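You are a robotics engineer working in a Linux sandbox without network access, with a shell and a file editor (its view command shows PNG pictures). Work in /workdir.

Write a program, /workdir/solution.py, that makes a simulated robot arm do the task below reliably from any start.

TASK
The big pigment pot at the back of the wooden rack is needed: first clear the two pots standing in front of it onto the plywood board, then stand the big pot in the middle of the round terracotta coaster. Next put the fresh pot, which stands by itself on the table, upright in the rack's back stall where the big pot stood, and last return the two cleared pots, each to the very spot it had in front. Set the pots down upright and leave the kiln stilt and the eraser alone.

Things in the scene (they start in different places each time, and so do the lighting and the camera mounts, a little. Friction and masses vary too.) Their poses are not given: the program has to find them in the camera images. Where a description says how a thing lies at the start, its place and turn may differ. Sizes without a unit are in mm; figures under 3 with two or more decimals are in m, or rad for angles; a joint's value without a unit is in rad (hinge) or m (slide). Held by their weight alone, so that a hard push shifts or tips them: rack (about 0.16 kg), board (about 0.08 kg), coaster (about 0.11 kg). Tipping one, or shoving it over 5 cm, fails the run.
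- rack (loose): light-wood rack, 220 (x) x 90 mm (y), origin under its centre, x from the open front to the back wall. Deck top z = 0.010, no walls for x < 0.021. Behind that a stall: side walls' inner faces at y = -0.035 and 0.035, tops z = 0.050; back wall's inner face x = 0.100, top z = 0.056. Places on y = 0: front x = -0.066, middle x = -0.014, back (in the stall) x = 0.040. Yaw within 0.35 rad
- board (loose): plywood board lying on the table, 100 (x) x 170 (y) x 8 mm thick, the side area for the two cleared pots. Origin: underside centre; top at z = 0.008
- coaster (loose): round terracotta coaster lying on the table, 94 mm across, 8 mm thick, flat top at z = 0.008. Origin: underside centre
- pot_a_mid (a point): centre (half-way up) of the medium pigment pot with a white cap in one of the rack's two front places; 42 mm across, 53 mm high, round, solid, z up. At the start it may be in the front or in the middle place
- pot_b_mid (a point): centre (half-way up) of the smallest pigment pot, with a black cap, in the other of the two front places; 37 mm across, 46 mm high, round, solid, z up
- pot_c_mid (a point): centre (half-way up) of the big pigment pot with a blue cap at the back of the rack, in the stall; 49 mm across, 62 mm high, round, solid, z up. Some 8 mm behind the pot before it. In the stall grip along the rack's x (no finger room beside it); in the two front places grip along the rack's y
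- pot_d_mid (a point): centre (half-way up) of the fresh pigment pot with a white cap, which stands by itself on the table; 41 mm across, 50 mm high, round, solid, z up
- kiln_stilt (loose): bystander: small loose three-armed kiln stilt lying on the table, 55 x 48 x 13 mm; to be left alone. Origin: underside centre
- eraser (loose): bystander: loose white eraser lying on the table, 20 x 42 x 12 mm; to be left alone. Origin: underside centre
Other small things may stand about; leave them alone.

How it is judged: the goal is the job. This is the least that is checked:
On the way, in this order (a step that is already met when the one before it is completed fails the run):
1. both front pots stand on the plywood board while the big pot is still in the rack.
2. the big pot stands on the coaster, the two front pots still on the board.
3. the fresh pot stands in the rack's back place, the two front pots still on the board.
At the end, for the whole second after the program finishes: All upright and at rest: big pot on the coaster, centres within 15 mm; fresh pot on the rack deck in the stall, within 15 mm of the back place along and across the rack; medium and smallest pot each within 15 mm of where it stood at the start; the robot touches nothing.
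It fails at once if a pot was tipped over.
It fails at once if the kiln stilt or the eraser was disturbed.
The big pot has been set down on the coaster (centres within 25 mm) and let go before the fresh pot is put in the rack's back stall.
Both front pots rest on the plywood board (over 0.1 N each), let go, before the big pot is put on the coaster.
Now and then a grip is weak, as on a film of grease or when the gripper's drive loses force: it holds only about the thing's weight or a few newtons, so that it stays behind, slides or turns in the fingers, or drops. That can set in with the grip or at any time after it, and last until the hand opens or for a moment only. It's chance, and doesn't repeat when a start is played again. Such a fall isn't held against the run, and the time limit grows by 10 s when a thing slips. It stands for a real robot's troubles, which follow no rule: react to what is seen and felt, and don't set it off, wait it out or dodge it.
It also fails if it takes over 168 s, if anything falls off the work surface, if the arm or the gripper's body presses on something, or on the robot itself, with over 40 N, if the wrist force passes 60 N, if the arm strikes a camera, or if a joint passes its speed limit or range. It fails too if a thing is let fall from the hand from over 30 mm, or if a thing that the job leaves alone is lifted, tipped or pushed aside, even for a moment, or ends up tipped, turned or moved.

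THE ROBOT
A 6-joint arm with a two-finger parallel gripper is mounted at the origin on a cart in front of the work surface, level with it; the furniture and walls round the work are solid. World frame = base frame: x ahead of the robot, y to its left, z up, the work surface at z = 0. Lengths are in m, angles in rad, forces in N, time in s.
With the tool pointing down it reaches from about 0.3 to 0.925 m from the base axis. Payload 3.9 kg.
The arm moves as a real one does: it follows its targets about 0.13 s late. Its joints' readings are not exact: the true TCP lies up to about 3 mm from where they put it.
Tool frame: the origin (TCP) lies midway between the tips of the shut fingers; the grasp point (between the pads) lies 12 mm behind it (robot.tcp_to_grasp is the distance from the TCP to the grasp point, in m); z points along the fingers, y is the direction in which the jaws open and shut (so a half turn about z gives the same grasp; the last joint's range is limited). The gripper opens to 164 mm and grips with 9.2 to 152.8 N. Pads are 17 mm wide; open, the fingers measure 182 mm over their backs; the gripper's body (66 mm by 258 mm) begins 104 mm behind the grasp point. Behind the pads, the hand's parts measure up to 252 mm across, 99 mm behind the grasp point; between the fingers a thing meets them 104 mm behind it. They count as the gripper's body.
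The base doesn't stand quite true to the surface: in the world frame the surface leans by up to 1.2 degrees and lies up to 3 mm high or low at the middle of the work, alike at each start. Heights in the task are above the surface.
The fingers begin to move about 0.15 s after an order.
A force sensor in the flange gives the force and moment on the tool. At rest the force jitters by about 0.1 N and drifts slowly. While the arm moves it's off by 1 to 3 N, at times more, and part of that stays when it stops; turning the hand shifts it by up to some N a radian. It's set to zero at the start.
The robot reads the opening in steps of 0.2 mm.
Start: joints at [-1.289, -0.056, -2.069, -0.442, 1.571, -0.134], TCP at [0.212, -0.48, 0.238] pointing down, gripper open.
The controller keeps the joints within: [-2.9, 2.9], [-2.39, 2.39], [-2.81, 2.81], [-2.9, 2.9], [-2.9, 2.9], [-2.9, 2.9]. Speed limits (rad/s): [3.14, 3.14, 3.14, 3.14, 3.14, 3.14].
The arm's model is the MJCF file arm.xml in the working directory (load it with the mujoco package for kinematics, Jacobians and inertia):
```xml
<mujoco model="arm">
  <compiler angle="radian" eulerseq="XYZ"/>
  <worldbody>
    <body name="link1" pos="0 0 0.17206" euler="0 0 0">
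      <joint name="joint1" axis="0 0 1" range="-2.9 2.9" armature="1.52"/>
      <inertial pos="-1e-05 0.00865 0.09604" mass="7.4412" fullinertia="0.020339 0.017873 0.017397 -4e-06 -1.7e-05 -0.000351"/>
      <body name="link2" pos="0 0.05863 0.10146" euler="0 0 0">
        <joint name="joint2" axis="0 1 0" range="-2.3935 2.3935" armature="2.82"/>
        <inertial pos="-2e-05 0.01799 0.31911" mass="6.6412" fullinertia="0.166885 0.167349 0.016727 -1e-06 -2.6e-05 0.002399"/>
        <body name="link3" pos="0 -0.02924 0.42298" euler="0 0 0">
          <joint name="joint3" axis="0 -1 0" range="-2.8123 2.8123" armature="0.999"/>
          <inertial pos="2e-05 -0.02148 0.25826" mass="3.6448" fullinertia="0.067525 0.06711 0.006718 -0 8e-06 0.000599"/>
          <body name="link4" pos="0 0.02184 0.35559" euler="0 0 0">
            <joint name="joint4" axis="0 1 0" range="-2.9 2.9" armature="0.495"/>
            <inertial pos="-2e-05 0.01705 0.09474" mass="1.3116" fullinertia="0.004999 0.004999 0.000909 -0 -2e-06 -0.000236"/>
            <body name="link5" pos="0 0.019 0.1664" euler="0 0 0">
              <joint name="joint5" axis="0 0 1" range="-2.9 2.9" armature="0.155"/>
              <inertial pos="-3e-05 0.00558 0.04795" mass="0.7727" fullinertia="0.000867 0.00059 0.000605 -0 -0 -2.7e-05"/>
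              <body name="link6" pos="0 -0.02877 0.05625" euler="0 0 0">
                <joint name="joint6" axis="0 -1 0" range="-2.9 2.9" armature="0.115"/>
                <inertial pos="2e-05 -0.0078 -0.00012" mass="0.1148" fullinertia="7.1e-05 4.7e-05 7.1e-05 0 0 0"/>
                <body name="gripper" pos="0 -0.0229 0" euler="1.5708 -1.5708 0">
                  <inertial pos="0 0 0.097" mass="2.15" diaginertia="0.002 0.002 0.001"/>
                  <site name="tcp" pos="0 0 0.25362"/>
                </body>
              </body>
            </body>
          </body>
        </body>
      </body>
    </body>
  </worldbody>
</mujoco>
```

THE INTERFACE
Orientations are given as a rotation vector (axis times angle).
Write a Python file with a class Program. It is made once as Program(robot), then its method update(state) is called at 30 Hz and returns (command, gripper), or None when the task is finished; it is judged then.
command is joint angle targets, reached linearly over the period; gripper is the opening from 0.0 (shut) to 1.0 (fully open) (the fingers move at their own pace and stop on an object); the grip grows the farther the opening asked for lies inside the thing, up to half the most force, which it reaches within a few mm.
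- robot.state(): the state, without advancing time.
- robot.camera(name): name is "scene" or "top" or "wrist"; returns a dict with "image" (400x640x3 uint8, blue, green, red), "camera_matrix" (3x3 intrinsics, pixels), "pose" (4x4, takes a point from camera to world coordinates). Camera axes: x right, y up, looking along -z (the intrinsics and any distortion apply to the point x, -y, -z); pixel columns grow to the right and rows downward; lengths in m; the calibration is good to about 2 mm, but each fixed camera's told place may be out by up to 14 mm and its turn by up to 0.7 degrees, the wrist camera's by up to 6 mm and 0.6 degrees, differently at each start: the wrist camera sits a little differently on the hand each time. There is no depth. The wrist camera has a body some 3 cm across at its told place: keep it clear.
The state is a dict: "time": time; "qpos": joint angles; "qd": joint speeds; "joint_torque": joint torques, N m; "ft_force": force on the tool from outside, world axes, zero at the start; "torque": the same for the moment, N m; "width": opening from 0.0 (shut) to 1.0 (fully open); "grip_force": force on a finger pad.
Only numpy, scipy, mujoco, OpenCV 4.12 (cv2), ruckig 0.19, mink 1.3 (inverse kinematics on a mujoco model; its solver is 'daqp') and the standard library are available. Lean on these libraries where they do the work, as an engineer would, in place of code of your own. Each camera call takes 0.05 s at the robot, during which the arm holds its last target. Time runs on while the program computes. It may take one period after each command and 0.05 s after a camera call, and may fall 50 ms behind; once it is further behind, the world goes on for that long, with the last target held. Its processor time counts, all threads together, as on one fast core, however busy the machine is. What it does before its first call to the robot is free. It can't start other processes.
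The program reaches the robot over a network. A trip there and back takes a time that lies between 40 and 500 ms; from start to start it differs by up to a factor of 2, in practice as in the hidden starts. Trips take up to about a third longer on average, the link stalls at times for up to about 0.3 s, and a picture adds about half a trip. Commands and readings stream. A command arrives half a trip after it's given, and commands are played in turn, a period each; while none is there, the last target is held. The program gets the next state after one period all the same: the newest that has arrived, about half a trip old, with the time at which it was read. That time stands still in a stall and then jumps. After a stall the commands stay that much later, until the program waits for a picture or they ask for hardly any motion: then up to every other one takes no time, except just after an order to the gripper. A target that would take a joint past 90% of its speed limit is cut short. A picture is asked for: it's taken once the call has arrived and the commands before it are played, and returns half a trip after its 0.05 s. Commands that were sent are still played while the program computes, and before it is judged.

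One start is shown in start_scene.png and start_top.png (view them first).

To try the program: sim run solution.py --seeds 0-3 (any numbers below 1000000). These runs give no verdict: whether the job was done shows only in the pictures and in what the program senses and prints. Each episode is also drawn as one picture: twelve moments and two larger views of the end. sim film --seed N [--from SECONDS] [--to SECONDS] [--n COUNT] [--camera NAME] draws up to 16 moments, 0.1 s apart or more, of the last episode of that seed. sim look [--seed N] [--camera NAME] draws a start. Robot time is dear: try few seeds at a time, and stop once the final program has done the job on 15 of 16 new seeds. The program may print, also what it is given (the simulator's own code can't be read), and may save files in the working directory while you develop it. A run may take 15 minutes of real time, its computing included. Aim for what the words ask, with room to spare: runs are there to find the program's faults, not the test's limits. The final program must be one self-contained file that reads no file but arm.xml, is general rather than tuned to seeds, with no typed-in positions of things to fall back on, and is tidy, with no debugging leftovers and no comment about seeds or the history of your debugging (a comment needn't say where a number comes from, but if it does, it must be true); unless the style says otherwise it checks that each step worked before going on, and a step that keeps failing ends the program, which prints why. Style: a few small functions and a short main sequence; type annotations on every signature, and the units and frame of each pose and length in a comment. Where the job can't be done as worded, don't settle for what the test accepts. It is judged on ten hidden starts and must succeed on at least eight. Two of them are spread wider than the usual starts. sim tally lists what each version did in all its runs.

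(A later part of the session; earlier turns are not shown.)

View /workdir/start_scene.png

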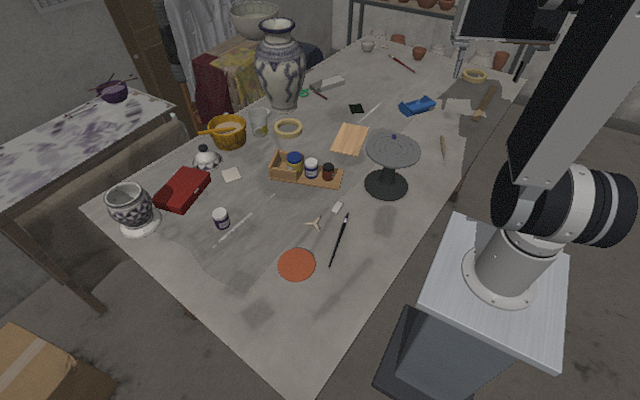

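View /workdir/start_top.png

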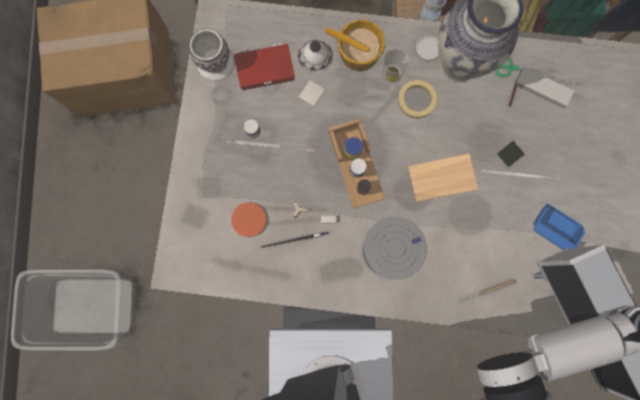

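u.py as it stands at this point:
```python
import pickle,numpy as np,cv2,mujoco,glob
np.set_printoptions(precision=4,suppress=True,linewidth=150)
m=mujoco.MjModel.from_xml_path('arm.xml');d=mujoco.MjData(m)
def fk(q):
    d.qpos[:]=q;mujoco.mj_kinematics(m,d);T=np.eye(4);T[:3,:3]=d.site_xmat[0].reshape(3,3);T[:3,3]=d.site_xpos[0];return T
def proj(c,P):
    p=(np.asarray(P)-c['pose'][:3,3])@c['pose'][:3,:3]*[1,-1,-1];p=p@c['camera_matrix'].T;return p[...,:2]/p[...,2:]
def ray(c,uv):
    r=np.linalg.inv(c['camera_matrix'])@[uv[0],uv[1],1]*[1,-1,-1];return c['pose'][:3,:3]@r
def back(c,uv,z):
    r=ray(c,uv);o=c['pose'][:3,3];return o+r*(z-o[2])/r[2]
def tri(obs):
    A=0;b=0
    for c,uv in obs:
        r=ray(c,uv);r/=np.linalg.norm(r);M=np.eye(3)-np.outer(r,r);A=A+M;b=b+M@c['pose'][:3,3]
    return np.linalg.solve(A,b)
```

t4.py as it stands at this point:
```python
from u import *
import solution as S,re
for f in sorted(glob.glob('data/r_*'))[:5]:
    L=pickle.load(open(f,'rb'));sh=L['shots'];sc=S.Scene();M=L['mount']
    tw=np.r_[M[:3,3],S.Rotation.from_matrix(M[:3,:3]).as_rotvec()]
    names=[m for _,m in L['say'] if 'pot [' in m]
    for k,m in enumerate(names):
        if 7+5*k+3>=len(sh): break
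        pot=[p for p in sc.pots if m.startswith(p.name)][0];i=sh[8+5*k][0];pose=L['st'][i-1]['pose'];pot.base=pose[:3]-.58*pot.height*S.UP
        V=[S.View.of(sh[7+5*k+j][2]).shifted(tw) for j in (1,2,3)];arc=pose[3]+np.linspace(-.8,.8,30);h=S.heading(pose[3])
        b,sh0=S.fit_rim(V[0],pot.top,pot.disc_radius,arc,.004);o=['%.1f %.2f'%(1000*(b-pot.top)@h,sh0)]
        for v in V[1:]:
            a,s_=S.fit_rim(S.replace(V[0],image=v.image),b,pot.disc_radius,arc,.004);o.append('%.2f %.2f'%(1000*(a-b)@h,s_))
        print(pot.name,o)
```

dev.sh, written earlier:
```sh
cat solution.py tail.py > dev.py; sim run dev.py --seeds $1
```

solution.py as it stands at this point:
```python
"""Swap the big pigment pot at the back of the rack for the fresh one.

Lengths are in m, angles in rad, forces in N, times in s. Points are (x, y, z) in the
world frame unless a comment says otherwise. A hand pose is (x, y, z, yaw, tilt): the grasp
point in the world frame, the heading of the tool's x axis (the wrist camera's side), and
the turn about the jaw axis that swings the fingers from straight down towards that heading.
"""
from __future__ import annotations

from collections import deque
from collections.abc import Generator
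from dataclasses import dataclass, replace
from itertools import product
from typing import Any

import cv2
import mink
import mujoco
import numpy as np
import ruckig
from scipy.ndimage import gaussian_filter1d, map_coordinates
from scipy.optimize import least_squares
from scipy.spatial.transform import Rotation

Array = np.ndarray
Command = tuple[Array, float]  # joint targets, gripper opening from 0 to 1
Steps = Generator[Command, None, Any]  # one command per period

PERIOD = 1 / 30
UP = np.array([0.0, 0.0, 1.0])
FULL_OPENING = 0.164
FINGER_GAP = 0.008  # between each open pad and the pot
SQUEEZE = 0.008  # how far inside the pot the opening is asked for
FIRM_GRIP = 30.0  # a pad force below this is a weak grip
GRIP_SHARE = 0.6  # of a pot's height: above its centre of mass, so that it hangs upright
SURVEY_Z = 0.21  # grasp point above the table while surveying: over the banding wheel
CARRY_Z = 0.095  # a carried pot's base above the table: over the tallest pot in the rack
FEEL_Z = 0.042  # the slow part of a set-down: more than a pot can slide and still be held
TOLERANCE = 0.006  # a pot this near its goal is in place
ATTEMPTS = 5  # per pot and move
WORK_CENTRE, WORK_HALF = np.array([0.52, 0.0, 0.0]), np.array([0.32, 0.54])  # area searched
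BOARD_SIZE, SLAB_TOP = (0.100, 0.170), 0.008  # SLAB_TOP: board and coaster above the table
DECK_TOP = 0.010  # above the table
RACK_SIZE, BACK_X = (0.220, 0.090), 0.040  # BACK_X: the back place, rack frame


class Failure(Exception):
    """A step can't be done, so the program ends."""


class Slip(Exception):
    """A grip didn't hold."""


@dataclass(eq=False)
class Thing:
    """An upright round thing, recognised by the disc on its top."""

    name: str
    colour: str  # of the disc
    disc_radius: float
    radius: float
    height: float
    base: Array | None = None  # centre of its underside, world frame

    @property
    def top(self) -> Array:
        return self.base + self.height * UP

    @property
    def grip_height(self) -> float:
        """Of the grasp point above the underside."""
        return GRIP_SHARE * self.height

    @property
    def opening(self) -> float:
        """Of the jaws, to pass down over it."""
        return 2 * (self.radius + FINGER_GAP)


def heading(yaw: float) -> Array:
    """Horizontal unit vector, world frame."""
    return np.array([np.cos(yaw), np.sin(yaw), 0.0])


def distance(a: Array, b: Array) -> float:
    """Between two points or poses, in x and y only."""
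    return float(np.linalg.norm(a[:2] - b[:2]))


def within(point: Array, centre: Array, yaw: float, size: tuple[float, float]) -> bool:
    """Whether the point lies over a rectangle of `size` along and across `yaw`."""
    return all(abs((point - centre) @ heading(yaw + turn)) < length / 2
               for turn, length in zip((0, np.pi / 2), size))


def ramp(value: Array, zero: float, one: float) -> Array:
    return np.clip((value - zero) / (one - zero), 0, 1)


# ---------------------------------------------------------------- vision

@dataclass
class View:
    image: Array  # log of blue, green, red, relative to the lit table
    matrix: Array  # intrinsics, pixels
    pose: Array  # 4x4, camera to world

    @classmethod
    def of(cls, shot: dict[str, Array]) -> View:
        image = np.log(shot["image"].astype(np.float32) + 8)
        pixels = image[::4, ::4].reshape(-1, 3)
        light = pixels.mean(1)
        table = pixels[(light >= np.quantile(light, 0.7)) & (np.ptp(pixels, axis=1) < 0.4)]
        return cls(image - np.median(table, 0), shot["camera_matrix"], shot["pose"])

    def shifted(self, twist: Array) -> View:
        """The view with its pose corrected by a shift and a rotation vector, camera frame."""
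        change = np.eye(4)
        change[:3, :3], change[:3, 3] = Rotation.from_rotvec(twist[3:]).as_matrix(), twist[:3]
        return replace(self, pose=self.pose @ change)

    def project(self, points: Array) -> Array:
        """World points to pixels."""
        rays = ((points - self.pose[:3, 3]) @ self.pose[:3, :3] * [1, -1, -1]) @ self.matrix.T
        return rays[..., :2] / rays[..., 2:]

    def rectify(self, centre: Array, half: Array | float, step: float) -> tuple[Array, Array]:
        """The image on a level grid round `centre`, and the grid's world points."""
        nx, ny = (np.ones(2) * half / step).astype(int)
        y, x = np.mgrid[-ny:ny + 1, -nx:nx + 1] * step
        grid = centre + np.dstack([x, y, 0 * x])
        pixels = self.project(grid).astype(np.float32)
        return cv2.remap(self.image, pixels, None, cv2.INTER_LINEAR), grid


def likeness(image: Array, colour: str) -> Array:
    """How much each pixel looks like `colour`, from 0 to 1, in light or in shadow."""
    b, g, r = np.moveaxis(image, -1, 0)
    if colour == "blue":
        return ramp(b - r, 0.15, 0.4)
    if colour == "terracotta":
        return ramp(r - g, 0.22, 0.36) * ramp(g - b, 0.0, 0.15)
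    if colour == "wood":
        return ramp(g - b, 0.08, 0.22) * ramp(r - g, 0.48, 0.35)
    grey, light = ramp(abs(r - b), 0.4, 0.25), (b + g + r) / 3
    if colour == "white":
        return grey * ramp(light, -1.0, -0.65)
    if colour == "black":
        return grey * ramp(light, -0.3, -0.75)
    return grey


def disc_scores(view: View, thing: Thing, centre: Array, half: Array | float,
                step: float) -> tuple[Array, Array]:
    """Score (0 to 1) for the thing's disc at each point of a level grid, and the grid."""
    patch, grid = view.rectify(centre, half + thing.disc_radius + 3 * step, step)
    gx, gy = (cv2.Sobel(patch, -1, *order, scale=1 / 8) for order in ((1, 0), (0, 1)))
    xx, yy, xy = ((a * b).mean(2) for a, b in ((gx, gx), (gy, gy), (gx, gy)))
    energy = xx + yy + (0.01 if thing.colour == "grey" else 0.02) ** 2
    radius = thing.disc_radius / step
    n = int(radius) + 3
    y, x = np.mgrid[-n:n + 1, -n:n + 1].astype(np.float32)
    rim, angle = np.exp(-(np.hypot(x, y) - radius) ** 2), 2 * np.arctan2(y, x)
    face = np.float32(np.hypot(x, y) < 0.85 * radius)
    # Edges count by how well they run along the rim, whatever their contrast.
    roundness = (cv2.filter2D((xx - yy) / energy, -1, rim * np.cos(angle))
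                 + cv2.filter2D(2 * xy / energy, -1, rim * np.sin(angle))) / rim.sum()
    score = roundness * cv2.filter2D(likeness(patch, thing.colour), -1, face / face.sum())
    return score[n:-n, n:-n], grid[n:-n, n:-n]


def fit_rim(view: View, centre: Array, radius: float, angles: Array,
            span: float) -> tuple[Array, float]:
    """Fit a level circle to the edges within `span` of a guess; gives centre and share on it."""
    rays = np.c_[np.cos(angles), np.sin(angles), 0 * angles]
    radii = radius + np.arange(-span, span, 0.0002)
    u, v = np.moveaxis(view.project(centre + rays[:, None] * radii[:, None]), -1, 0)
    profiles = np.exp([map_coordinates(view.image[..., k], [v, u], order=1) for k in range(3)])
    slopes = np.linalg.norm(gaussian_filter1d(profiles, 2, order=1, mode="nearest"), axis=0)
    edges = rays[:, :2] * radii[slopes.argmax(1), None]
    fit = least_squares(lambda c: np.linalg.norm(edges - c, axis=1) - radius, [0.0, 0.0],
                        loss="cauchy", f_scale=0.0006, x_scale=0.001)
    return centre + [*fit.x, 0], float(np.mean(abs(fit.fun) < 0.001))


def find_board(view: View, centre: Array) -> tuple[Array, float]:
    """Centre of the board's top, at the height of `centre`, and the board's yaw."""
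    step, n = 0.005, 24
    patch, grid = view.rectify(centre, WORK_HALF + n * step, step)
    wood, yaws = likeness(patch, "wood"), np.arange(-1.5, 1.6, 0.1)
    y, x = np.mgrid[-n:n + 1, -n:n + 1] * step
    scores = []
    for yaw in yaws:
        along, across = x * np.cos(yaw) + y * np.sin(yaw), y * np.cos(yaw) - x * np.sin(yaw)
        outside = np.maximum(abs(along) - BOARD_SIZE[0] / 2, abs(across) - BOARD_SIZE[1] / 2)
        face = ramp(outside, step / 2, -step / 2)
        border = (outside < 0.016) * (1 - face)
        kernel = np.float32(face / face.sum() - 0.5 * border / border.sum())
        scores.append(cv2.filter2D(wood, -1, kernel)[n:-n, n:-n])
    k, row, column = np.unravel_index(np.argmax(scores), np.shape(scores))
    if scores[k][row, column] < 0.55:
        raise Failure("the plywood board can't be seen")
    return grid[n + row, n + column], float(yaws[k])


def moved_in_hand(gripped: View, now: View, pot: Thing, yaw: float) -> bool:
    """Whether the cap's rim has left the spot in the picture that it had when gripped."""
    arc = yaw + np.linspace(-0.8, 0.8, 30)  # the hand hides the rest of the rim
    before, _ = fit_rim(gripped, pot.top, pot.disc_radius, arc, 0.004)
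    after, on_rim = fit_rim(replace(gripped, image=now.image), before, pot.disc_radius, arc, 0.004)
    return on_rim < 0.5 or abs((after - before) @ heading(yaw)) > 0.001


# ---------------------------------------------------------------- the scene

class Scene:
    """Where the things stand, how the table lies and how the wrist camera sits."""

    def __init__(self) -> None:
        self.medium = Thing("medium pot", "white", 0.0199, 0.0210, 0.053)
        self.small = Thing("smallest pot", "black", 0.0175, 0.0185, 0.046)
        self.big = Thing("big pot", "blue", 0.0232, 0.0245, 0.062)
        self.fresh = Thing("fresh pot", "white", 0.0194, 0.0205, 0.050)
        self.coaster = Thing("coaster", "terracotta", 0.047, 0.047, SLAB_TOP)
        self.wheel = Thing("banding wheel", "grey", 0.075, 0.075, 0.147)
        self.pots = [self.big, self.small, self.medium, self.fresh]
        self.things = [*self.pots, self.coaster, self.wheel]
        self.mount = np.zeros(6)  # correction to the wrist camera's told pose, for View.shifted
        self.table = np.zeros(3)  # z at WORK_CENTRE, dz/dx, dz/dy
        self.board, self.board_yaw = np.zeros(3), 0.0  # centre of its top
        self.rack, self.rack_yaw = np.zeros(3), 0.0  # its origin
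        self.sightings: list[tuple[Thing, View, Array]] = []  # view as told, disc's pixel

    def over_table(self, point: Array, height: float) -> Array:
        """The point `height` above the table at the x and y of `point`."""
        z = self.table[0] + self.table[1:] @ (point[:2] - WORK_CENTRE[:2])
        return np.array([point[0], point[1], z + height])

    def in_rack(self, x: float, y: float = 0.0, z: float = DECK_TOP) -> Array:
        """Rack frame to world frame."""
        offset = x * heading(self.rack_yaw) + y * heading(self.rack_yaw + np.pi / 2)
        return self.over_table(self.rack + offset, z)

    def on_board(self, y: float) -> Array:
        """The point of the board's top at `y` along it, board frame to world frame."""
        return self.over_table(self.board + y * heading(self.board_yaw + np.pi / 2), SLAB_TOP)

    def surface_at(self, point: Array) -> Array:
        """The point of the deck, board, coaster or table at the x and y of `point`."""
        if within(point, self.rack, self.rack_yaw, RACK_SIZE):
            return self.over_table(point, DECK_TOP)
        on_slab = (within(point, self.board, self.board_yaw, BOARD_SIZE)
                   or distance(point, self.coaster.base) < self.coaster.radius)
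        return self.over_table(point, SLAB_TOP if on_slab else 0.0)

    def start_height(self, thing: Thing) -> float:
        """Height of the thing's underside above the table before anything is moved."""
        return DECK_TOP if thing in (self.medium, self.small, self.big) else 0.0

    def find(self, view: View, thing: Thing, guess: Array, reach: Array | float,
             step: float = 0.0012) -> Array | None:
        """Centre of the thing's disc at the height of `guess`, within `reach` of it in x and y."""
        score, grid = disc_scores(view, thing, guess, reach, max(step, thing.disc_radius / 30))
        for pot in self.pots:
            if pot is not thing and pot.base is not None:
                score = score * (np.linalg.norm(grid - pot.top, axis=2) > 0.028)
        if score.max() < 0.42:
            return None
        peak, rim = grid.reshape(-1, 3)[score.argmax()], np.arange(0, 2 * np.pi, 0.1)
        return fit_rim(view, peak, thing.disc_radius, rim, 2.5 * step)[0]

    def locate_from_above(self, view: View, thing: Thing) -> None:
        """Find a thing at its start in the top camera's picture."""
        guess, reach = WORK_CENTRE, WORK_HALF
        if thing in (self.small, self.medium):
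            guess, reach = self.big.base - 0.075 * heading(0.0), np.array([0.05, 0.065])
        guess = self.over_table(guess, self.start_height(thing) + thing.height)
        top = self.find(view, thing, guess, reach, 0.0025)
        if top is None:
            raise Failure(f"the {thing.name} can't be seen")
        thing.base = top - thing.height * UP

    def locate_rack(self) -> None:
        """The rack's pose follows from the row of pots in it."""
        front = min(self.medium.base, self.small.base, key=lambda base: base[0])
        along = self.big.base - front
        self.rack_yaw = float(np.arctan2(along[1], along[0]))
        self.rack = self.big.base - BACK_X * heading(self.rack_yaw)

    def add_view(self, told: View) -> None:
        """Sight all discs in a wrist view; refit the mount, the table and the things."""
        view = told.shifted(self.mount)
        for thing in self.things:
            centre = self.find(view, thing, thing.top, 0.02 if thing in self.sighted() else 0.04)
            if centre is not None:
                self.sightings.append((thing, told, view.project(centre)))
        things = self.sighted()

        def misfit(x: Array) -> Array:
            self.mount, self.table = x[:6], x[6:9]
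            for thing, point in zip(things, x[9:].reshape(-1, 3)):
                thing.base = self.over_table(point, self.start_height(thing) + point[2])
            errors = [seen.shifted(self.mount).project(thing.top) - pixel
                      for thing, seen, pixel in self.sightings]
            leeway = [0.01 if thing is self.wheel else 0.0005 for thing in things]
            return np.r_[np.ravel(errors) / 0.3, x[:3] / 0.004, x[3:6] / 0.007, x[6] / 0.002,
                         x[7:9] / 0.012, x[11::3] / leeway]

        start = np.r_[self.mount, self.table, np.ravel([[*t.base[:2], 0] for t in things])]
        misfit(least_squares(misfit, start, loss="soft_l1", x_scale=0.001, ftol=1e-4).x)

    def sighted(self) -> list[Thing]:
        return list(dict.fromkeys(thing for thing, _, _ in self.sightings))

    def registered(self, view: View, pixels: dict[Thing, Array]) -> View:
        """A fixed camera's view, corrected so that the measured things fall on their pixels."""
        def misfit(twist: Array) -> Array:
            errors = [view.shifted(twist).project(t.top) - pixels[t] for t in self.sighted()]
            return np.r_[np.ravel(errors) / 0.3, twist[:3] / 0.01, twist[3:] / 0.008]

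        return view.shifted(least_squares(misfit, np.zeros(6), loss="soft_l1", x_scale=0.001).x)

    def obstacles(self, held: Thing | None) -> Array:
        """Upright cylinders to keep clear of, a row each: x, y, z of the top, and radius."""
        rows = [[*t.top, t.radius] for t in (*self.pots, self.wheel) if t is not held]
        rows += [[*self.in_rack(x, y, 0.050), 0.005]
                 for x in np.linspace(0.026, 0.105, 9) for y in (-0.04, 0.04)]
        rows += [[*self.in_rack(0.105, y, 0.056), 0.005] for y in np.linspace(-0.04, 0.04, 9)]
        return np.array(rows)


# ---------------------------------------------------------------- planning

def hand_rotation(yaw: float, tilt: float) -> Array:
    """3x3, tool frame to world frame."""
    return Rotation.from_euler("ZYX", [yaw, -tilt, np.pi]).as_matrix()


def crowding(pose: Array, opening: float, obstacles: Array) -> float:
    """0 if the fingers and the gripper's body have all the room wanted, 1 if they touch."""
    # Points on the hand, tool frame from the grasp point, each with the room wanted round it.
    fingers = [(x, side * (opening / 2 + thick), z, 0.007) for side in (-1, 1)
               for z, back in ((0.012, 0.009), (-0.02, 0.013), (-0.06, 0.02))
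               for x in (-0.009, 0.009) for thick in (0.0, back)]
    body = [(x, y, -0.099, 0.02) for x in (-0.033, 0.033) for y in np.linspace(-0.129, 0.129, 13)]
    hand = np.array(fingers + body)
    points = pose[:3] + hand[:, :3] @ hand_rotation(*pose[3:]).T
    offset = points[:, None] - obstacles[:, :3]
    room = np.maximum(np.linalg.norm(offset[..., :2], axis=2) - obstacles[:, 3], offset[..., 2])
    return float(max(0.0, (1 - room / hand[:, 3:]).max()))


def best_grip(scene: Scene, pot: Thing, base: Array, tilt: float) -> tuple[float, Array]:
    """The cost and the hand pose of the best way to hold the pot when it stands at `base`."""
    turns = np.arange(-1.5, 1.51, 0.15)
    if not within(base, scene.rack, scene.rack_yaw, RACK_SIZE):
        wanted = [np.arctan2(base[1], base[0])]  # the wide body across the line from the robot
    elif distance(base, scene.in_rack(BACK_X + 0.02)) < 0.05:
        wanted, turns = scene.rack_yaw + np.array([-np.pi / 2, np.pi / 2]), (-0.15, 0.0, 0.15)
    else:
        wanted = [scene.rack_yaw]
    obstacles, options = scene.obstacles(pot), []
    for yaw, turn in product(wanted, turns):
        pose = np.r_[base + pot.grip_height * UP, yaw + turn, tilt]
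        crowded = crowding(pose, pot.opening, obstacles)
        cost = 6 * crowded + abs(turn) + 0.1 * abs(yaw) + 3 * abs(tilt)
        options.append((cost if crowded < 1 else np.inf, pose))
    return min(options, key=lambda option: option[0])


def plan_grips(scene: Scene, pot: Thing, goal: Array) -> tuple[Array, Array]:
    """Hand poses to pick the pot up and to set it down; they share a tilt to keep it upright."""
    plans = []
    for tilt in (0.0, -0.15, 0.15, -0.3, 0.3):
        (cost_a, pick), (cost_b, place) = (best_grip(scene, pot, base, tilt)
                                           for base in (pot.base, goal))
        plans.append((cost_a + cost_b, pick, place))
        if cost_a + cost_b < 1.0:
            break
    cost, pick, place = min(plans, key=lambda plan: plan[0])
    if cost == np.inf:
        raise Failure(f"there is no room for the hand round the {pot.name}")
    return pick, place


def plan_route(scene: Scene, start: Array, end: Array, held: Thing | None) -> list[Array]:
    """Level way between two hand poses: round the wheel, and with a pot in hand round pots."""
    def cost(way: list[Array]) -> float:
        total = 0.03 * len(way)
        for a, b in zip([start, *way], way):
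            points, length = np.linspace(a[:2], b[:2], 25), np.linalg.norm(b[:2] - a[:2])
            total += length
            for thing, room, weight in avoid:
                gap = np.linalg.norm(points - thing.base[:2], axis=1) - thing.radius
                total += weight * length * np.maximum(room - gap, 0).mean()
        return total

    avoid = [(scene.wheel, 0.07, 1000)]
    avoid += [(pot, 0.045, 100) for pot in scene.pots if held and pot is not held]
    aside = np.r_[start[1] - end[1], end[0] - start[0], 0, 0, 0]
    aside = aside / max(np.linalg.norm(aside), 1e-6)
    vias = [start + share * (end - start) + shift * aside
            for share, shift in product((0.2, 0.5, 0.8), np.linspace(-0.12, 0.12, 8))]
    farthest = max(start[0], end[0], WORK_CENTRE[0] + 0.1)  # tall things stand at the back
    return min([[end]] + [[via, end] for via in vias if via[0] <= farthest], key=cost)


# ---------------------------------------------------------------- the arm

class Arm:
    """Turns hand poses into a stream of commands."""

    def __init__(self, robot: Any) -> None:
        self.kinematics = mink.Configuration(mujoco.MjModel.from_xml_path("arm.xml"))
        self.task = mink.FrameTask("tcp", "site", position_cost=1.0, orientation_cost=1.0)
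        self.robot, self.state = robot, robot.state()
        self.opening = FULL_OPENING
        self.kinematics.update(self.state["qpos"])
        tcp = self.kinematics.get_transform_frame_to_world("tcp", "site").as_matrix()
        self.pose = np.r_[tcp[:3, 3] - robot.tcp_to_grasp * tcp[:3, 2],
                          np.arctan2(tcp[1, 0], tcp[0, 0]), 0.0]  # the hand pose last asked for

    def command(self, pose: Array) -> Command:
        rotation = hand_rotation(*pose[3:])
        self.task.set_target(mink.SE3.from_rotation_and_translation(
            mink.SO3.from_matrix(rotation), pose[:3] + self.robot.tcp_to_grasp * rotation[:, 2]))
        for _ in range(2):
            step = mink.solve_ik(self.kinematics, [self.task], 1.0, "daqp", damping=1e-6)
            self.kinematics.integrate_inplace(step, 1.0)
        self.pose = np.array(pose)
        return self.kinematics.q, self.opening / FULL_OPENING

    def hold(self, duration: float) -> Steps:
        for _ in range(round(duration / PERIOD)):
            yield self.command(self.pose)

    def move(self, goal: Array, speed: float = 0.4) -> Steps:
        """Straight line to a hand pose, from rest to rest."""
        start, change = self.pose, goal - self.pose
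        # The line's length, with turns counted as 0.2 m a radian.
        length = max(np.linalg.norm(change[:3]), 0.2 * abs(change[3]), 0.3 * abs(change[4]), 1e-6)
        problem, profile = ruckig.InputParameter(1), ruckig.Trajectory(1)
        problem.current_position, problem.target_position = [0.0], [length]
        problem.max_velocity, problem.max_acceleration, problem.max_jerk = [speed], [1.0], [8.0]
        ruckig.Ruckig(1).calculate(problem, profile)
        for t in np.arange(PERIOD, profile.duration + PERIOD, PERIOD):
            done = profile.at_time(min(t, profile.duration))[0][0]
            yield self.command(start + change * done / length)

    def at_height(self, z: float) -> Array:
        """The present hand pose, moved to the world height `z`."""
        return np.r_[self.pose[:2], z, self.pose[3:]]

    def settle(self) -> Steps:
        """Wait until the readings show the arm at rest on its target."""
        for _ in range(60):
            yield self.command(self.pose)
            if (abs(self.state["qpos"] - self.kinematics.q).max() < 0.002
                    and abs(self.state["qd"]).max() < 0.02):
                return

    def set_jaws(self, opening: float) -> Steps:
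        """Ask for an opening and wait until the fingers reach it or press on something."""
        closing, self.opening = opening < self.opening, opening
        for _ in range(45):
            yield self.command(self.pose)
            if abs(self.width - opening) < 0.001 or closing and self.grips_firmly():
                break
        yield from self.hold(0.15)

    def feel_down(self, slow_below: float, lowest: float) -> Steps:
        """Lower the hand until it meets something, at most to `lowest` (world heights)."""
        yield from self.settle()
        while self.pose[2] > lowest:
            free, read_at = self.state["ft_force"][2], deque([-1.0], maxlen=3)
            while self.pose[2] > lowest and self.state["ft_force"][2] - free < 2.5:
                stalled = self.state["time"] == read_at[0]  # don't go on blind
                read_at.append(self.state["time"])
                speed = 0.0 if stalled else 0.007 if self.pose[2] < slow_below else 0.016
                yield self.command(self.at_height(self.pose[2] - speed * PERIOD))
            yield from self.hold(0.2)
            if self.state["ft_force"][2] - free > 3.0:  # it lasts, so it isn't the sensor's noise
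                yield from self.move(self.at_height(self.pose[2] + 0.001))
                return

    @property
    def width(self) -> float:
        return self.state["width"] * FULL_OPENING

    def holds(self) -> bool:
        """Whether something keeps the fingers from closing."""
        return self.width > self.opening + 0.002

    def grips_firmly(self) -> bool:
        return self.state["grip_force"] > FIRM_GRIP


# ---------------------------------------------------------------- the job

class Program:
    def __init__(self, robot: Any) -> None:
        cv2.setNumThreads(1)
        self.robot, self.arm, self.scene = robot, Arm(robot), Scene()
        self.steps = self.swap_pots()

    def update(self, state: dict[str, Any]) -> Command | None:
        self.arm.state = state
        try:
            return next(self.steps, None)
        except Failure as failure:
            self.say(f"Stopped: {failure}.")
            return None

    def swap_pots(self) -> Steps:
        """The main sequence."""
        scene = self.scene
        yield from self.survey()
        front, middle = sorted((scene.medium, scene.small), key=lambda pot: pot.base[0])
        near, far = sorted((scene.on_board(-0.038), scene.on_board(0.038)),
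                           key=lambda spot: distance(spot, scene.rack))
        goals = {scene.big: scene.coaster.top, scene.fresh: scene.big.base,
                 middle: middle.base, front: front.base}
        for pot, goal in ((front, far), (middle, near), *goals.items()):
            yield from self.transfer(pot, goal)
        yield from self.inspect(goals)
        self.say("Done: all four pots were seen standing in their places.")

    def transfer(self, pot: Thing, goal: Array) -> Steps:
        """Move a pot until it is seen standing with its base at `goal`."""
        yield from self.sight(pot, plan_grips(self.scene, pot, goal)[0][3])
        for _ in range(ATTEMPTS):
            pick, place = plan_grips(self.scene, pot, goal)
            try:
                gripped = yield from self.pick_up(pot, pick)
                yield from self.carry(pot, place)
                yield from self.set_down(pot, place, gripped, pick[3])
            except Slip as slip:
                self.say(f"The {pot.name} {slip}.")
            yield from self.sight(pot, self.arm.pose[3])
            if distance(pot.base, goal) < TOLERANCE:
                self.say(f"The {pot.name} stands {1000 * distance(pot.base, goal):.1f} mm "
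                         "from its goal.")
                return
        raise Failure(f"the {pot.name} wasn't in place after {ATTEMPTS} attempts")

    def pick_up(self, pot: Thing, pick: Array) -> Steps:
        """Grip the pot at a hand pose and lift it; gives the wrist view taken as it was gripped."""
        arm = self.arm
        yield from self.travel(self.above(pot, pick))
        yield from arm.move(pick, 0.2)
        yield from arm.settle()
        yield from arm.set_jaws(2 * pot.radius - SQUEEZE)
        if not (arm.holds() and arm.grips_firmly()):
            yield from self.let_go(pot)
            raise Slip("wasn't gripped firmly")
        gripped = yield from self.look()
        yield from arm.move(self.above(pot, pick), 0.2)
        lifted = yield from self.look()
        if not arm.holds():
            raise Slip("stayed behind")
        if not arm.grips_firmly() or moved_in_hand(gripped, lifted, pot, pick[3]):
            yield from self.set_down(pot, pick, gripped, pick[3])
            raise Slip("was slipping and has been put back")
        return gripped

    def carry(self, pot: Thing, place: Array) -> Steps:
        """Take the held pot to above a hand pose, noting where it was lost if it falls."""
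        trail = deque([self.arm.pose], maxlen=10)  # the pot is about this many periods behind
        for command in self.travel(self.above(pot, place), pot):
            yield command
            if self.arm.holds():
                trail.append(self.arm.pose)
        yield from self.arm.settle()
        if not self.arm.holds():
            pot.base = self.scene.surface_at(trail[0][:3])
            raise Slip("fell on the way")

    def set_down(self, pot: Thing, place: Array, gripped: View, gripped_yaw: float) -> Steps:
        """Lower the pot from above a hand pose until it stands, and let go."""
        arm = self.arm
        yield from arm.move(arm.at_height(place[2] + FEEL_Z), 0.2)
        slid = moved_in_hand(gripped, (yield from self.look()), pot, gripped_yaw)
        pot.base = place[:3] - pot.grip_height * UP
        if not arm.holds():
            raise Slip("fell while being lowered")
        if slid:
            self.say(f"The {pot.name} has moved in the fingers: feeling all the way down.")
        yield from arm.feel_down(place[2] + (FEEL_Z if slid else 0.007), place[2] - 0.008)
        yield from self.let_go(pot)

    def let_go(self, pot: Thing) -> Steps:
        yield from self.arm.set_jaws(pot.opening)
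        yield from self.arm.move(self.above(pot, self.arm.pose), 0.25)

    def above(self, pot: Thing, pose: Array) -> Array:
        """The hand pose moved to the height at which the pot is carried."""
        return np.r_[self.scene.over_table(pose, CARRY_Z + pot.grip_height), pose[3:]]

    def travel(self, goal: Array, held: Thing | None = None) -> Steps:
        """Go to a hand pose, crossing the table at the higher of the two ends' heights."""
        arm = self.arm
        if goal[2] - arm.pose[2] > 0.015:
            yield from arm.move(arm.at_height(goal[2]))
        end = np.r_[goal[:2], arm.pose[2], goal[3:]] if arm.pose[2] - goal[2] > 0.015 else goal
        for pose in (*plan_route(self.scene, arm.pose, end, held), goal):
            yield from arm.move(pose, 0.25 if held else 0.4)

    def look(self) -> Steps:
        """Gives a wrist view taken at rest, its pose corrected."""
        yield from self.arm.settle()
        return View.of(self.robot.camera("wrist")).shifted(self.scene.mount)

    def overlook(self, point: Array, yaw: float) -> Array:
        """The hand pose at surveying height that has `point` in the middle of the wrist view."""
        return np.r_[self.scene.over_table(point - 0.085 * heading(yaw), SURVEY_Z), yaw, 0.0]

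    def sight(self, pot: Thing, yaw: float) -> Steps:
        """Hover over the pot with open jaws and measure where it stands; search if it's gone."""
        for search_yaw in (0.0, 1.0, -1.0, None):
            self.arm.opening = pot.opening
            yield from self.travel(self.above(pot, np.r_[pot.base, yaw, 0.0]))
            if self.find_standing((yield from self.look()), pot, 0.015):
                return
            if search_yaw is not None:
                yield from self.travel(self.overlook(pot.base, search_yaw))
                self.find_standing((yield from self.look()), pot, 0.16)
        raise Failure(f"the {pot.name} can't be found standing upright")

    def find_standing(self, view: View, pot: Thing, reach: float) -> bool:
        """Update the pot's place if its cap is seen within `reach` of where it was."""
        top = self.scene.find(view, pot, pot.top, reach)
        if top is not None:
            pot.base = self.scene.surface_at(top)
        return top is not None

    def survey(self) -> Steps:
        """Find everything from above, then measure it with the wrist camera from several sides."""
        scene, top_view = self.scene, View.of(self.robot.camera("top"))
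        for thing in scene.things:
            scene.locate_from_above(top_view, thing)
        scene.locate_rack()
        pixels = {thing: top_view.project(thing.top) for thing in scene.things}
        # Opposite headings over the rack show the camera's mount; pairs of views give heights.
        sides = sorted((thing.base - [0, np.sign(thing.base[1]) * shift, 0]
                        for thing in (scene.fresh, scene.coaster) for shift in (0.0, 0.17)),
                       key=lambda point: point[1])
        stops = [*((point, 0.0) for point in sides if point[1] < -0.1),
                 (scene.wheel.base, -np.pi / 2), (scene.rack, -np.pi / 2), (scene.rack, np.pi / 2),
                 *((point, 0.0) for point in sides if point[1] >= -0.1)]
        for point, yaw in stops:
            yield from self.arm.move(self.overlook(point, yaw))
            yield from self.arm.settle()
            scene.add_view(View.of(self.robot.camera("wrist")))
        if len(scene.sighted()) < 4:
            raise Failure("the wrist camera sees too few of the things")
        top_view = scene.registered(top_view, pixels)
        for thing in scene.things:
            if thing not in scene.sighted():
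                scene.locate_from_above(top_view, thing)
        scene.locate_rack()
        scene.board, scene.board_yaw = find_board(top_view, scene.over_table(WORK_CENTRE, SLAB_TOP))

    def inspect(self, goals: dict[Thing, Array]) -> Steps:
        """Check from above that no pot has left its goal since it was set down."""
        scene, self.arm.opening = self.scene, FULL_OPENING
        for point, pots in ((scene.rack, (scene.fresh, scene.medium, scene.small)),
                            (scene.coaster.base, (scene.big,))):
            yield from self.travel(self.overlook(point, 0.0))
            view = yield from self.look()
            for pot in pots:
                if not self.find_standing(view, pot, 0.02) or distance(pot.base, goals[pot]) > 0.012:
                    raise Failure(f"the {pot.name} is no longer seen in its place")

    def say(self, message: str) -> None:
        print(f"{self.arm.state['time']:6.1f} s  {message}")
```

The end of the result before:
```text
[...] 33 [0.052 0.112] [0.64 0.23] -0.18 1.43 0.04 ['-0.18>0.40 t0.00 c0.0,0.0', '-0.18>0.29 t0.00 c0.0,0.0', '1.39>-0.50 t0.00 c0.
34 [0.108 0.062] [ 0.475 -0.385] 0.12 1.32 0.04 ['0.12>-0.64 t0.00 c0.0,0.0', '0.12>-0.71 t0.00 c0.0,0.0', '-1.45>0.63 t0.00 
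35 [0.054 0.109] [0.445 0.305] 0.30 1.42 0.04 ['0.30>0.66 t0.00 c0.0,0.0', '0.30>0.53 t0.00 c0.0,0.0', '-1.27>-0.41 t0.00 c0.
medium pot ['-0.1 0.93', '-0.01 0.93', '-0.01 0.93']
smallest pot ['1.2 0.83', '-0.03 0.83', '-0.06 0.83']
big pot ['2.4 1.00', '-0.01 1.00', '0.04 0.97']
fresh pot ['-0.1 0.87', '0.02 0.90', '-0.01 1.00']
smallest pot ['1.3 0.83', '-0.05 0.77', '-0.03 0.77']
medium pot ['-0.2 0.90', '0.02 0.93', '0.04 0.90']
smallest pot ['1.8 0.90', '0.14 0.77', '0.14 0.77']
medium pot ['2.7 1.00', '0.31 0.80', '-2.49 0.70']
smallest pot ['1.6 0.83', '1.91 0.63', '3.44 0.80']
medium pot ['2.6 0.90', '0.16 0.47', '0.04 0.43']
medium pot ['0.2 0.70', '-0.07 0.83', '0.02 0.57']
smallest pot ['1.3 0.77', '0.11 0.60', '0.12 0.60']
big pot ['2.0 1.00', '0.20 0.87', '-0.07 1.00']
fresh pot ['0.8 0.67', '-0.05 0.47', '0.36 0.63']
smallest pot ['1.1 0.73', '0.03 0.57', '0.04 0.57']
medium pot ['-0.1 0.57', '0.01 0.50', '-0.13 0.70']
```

```bash
cd /workdir; python -c "
from u import *
o=[]
for f in sorted(glob.glob('data/r_*'))[2:5]:
  sh=pickle.load(open(f,'rb'))['shots']
  for k in range(6):
    if 10+5*k<len(sh): o.append(np.hstack([cv2.resize(sh[8+5*k+j][2]['image'][175:255,295:395],None,fx=3,fy=3,interpolation=cv2.INTER_CUBIC) for j in range(3)]))
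cv2.imwrite('m.png',np.vstack([np.hstack(o[i:i+2]) for i in range(0,10,2)]))
"
```

View /workdir/m.png

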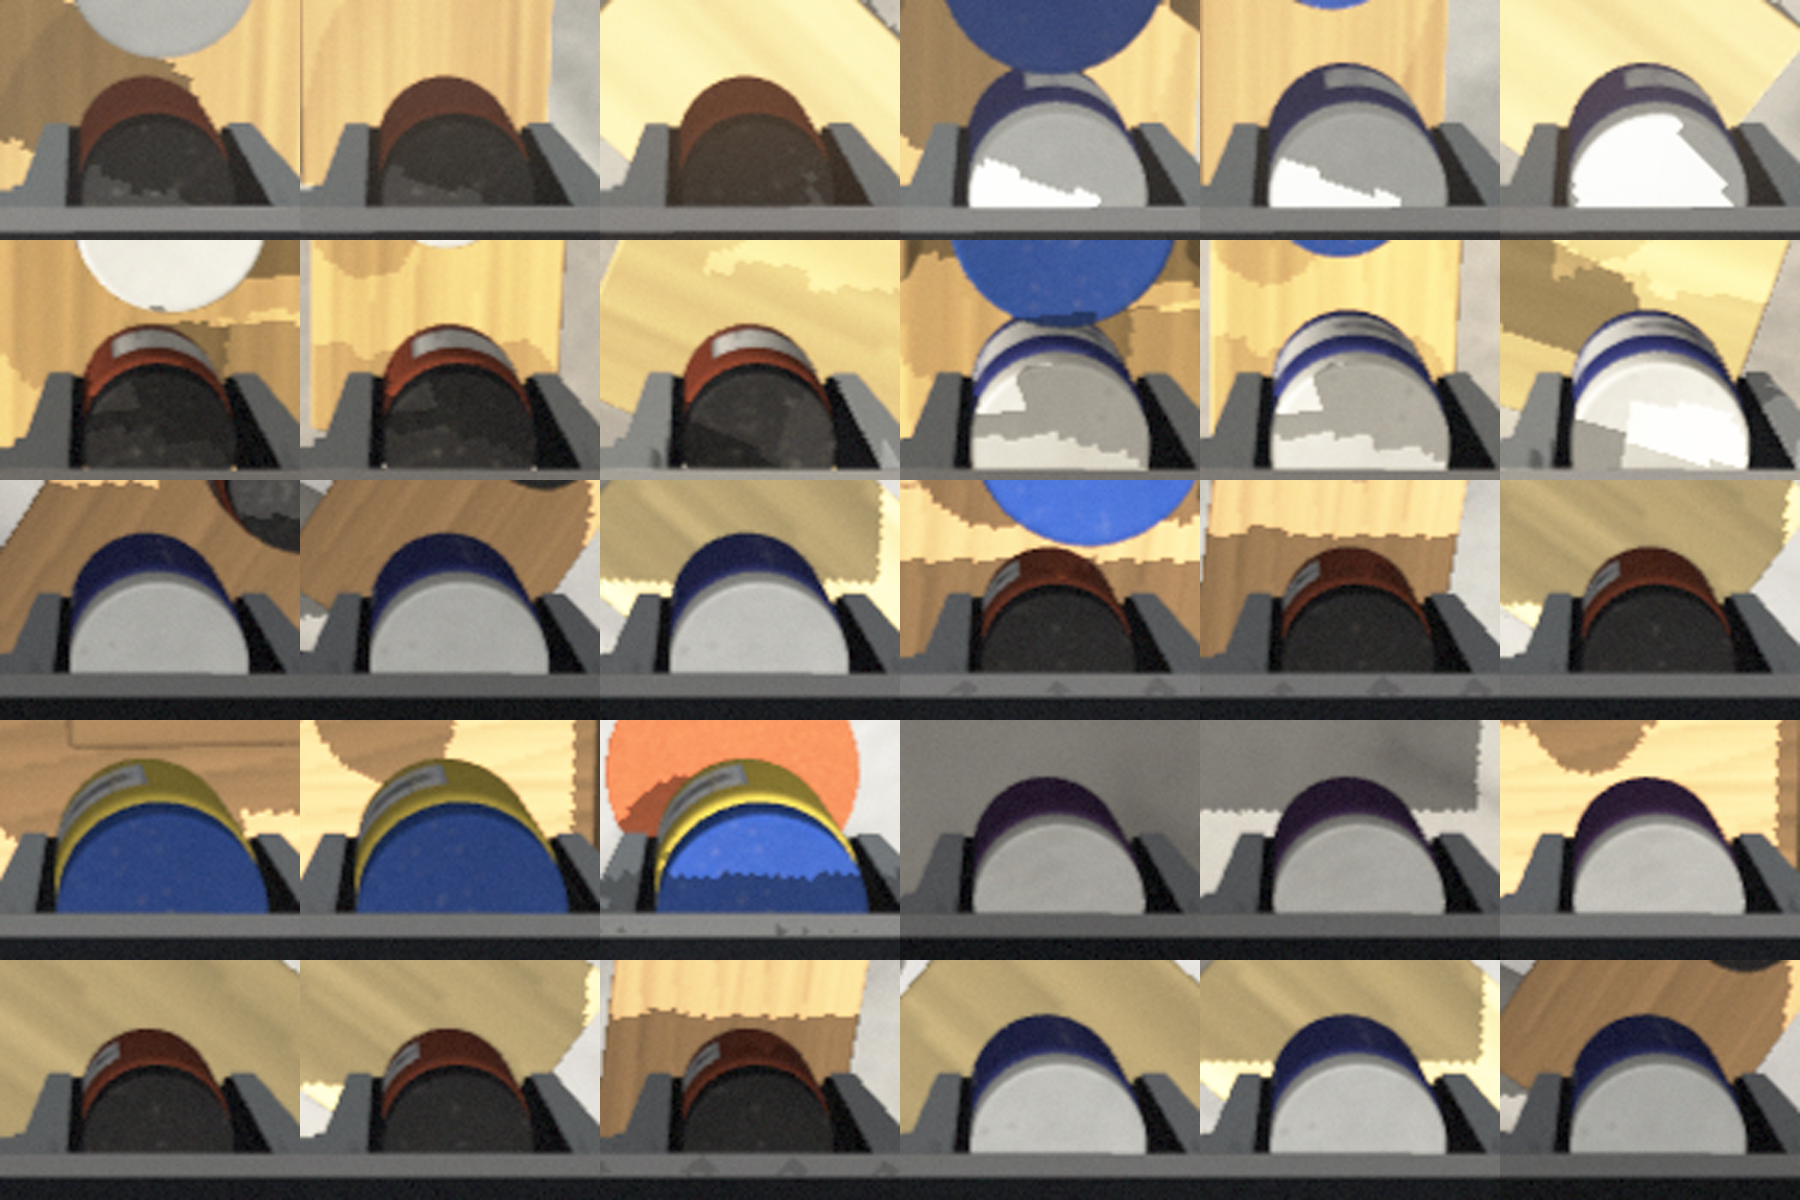

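```bash
cd /workdir; python - <<'E'
s=open('solution.py').read()
i=s.index("def moved_in_hand");j=s.index("# ---------------------------------------------------------------- the scene")
s=s[:i]+'''def rim_patch(view: View, pixel: Array, margin: int) -> Array:
    """The picture round a pixel, as hue and a little brightness, so that shadows count little."""
    u, v = np.round(pixel).astype(int)
    b, g, r = cv2.split(view.image[v - 7 - margin:v + 9 + margin, u - 14:u + 15])
    return cv2.merge([r - g, g - b, 0.15 * (b + g + r)])


def moved_in_hand(gripped: View, now: View, pot: Thing, yaw: float) -> bool:
    """Whether the cap's rim has left the spot in the picture that it had when gripped."""
    pixel, margin = gripped.project(pot.top + pot.disc_radius * heading(yaw)), 12
    match = cv2.matchTemplate(rim_patch(now, pixel, margin), rim_patch(gripped, pixel, 0),
                              cv2.TM_CCOEFF_NORMED)
    return match.max() < 0.6 or abs(match.argmax() - margin) > 1


'''+s[j:]
open('solution.py','w').write(s)
t=open('t4.py').read()
i=t.index("        b,sh0")
t=t[:i]+'''        px=V[0].project(pot.top+pot.disc_radius*h);o=[]
        for v in V[1:]:
            m=cv2.matchTemplate(S.rim_patch(v,px,12),S.rim_patch(V[0],px,0),cv2.TM_CCOEFF_NORMED);o.append('%.2f %d'%(m.max(),m.argmax()-12))
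        print(pot.name,px,o)
'''
open('t4.py','w').write(t)
E
python t4.py; time bash dev.sh 22-23
```

```text
medium pot [348.2152 208.7327] ['0.99 0', '0.98 0']
smallest pot [347.9074 211.0679] ['0.95 0', '0.91 0']
big pot [348.748  205.1224] ['1.00 0', '0.99 0']
fresh pot [348.0562 208.9801] ['0.99 0', '0.96 0']
smallest pot [347.8124 211.1401] ['0.93 0', '0.93 0']
medium pot [348.3046 208.7608] ['0.99 0', '0.98 0']
smallest pot [345.3061 214.999 ] ['0.94 0', '0.93 0']
medium pot [345.7479 212.7376] ['0.99 0', '0.87 0']
smallest pot [347.8177 217.9114] ['0.94 0', '0.94 0']
medium pot [348.4454 215.5817] ['0.99 0', '0.98 0']
medium pot [346.8708 208.7211] ['0.98 0', '0.99 0']
smallest pot [346.5515 211.145 ] ['0.89 0', '0.92 0']
big pot [347.2353 205.1705] ['0.99 0', '0.99 0']
fresh pot [346.8687 208.9816] ['0.97 0', '0.98 0']
smallest pot [346.6596 211.1319] ['0.93 0', '0.90 0']
medium pot [346.9714 208.7871] ['0.99 0', '0.98 0']
seed 22: ran (107.87 s, 1.87 s of it while the program computed)
  peaks (forces smoothed over 0.04 s; joint_speed as a share of its limit): {'wrist_N': 23.47, 'joint_speed': 0.79}
  printed:
      30.0 s  The medium pot stands 1.1 mm from its goal.
      44.2 s  The smallest pot stands 1.3 mm from its goal.
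      57.8 s  The big pot stands 1.3 mm from its goal.
      72.5 s  The fresh pot stands 0.9 mm from its goal.
      87.0 s  The smallest pot stands 1.5 mm from its goal.
     102.5 s  The medium pot stands 2.5 mm from its goal.
     106.2 s  Done: all four pots were seen standing in their places.
    table [-0.0004 -0.0059 -0.0072] mount [ 0.001   0.0005  0.0022 -0.0007  0.0016 -0.0062] wheel [ 0.3559 -0.153   0.1476] n 25
    data/r_1799219713066.pkl
seed 23: ran (112.53 s, 1.5 s of it while the program computed)
  peaks (forces smoothed over 0.04 s; joint_speed as a share of its limit): {'wrist_N': 22.51, 'joint_speed': 0.74}
  printed:
      28.0 s  The smallest pot stands 1.1 mm from its goal.
      40.3 s  The medium pot stands 1.8 mm from its goal.
      53.6 s  The big pot stands 1.2 mm from its goal.
      60.4 s  The fresh pot has moved in the fingers: feeling all the way down.
      69.2 s  The fresh pot was slipping and has been put back.
      81.8 s  The fresh pot stands 1.9 mm from its goal.
      94.3 s  The medium pot stands 1.4 mm from its goal.
     107.2 s  The smallest pot stands 1.0 mm from its goal.
     111.0 s  Done: all four pots were seen standing in their places.
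    table [ 0.0006 -0.0065 -0.0091] mount [ 0.001  -0.0008 -0.0029  0.0109  0.0021  0.0031] wheel [ 0.3564 -0.1528  0.15  ] n 20
    data/r_1799219739427.pkl
seed 22 drawn, picture: /workdir/pics/film_9_22.png
seed 23 drawn, picture: /workdir/pics/film_9_23.png
2 run

real	4m4.291s
user	0m0.051s
sys	0m0.016s
```

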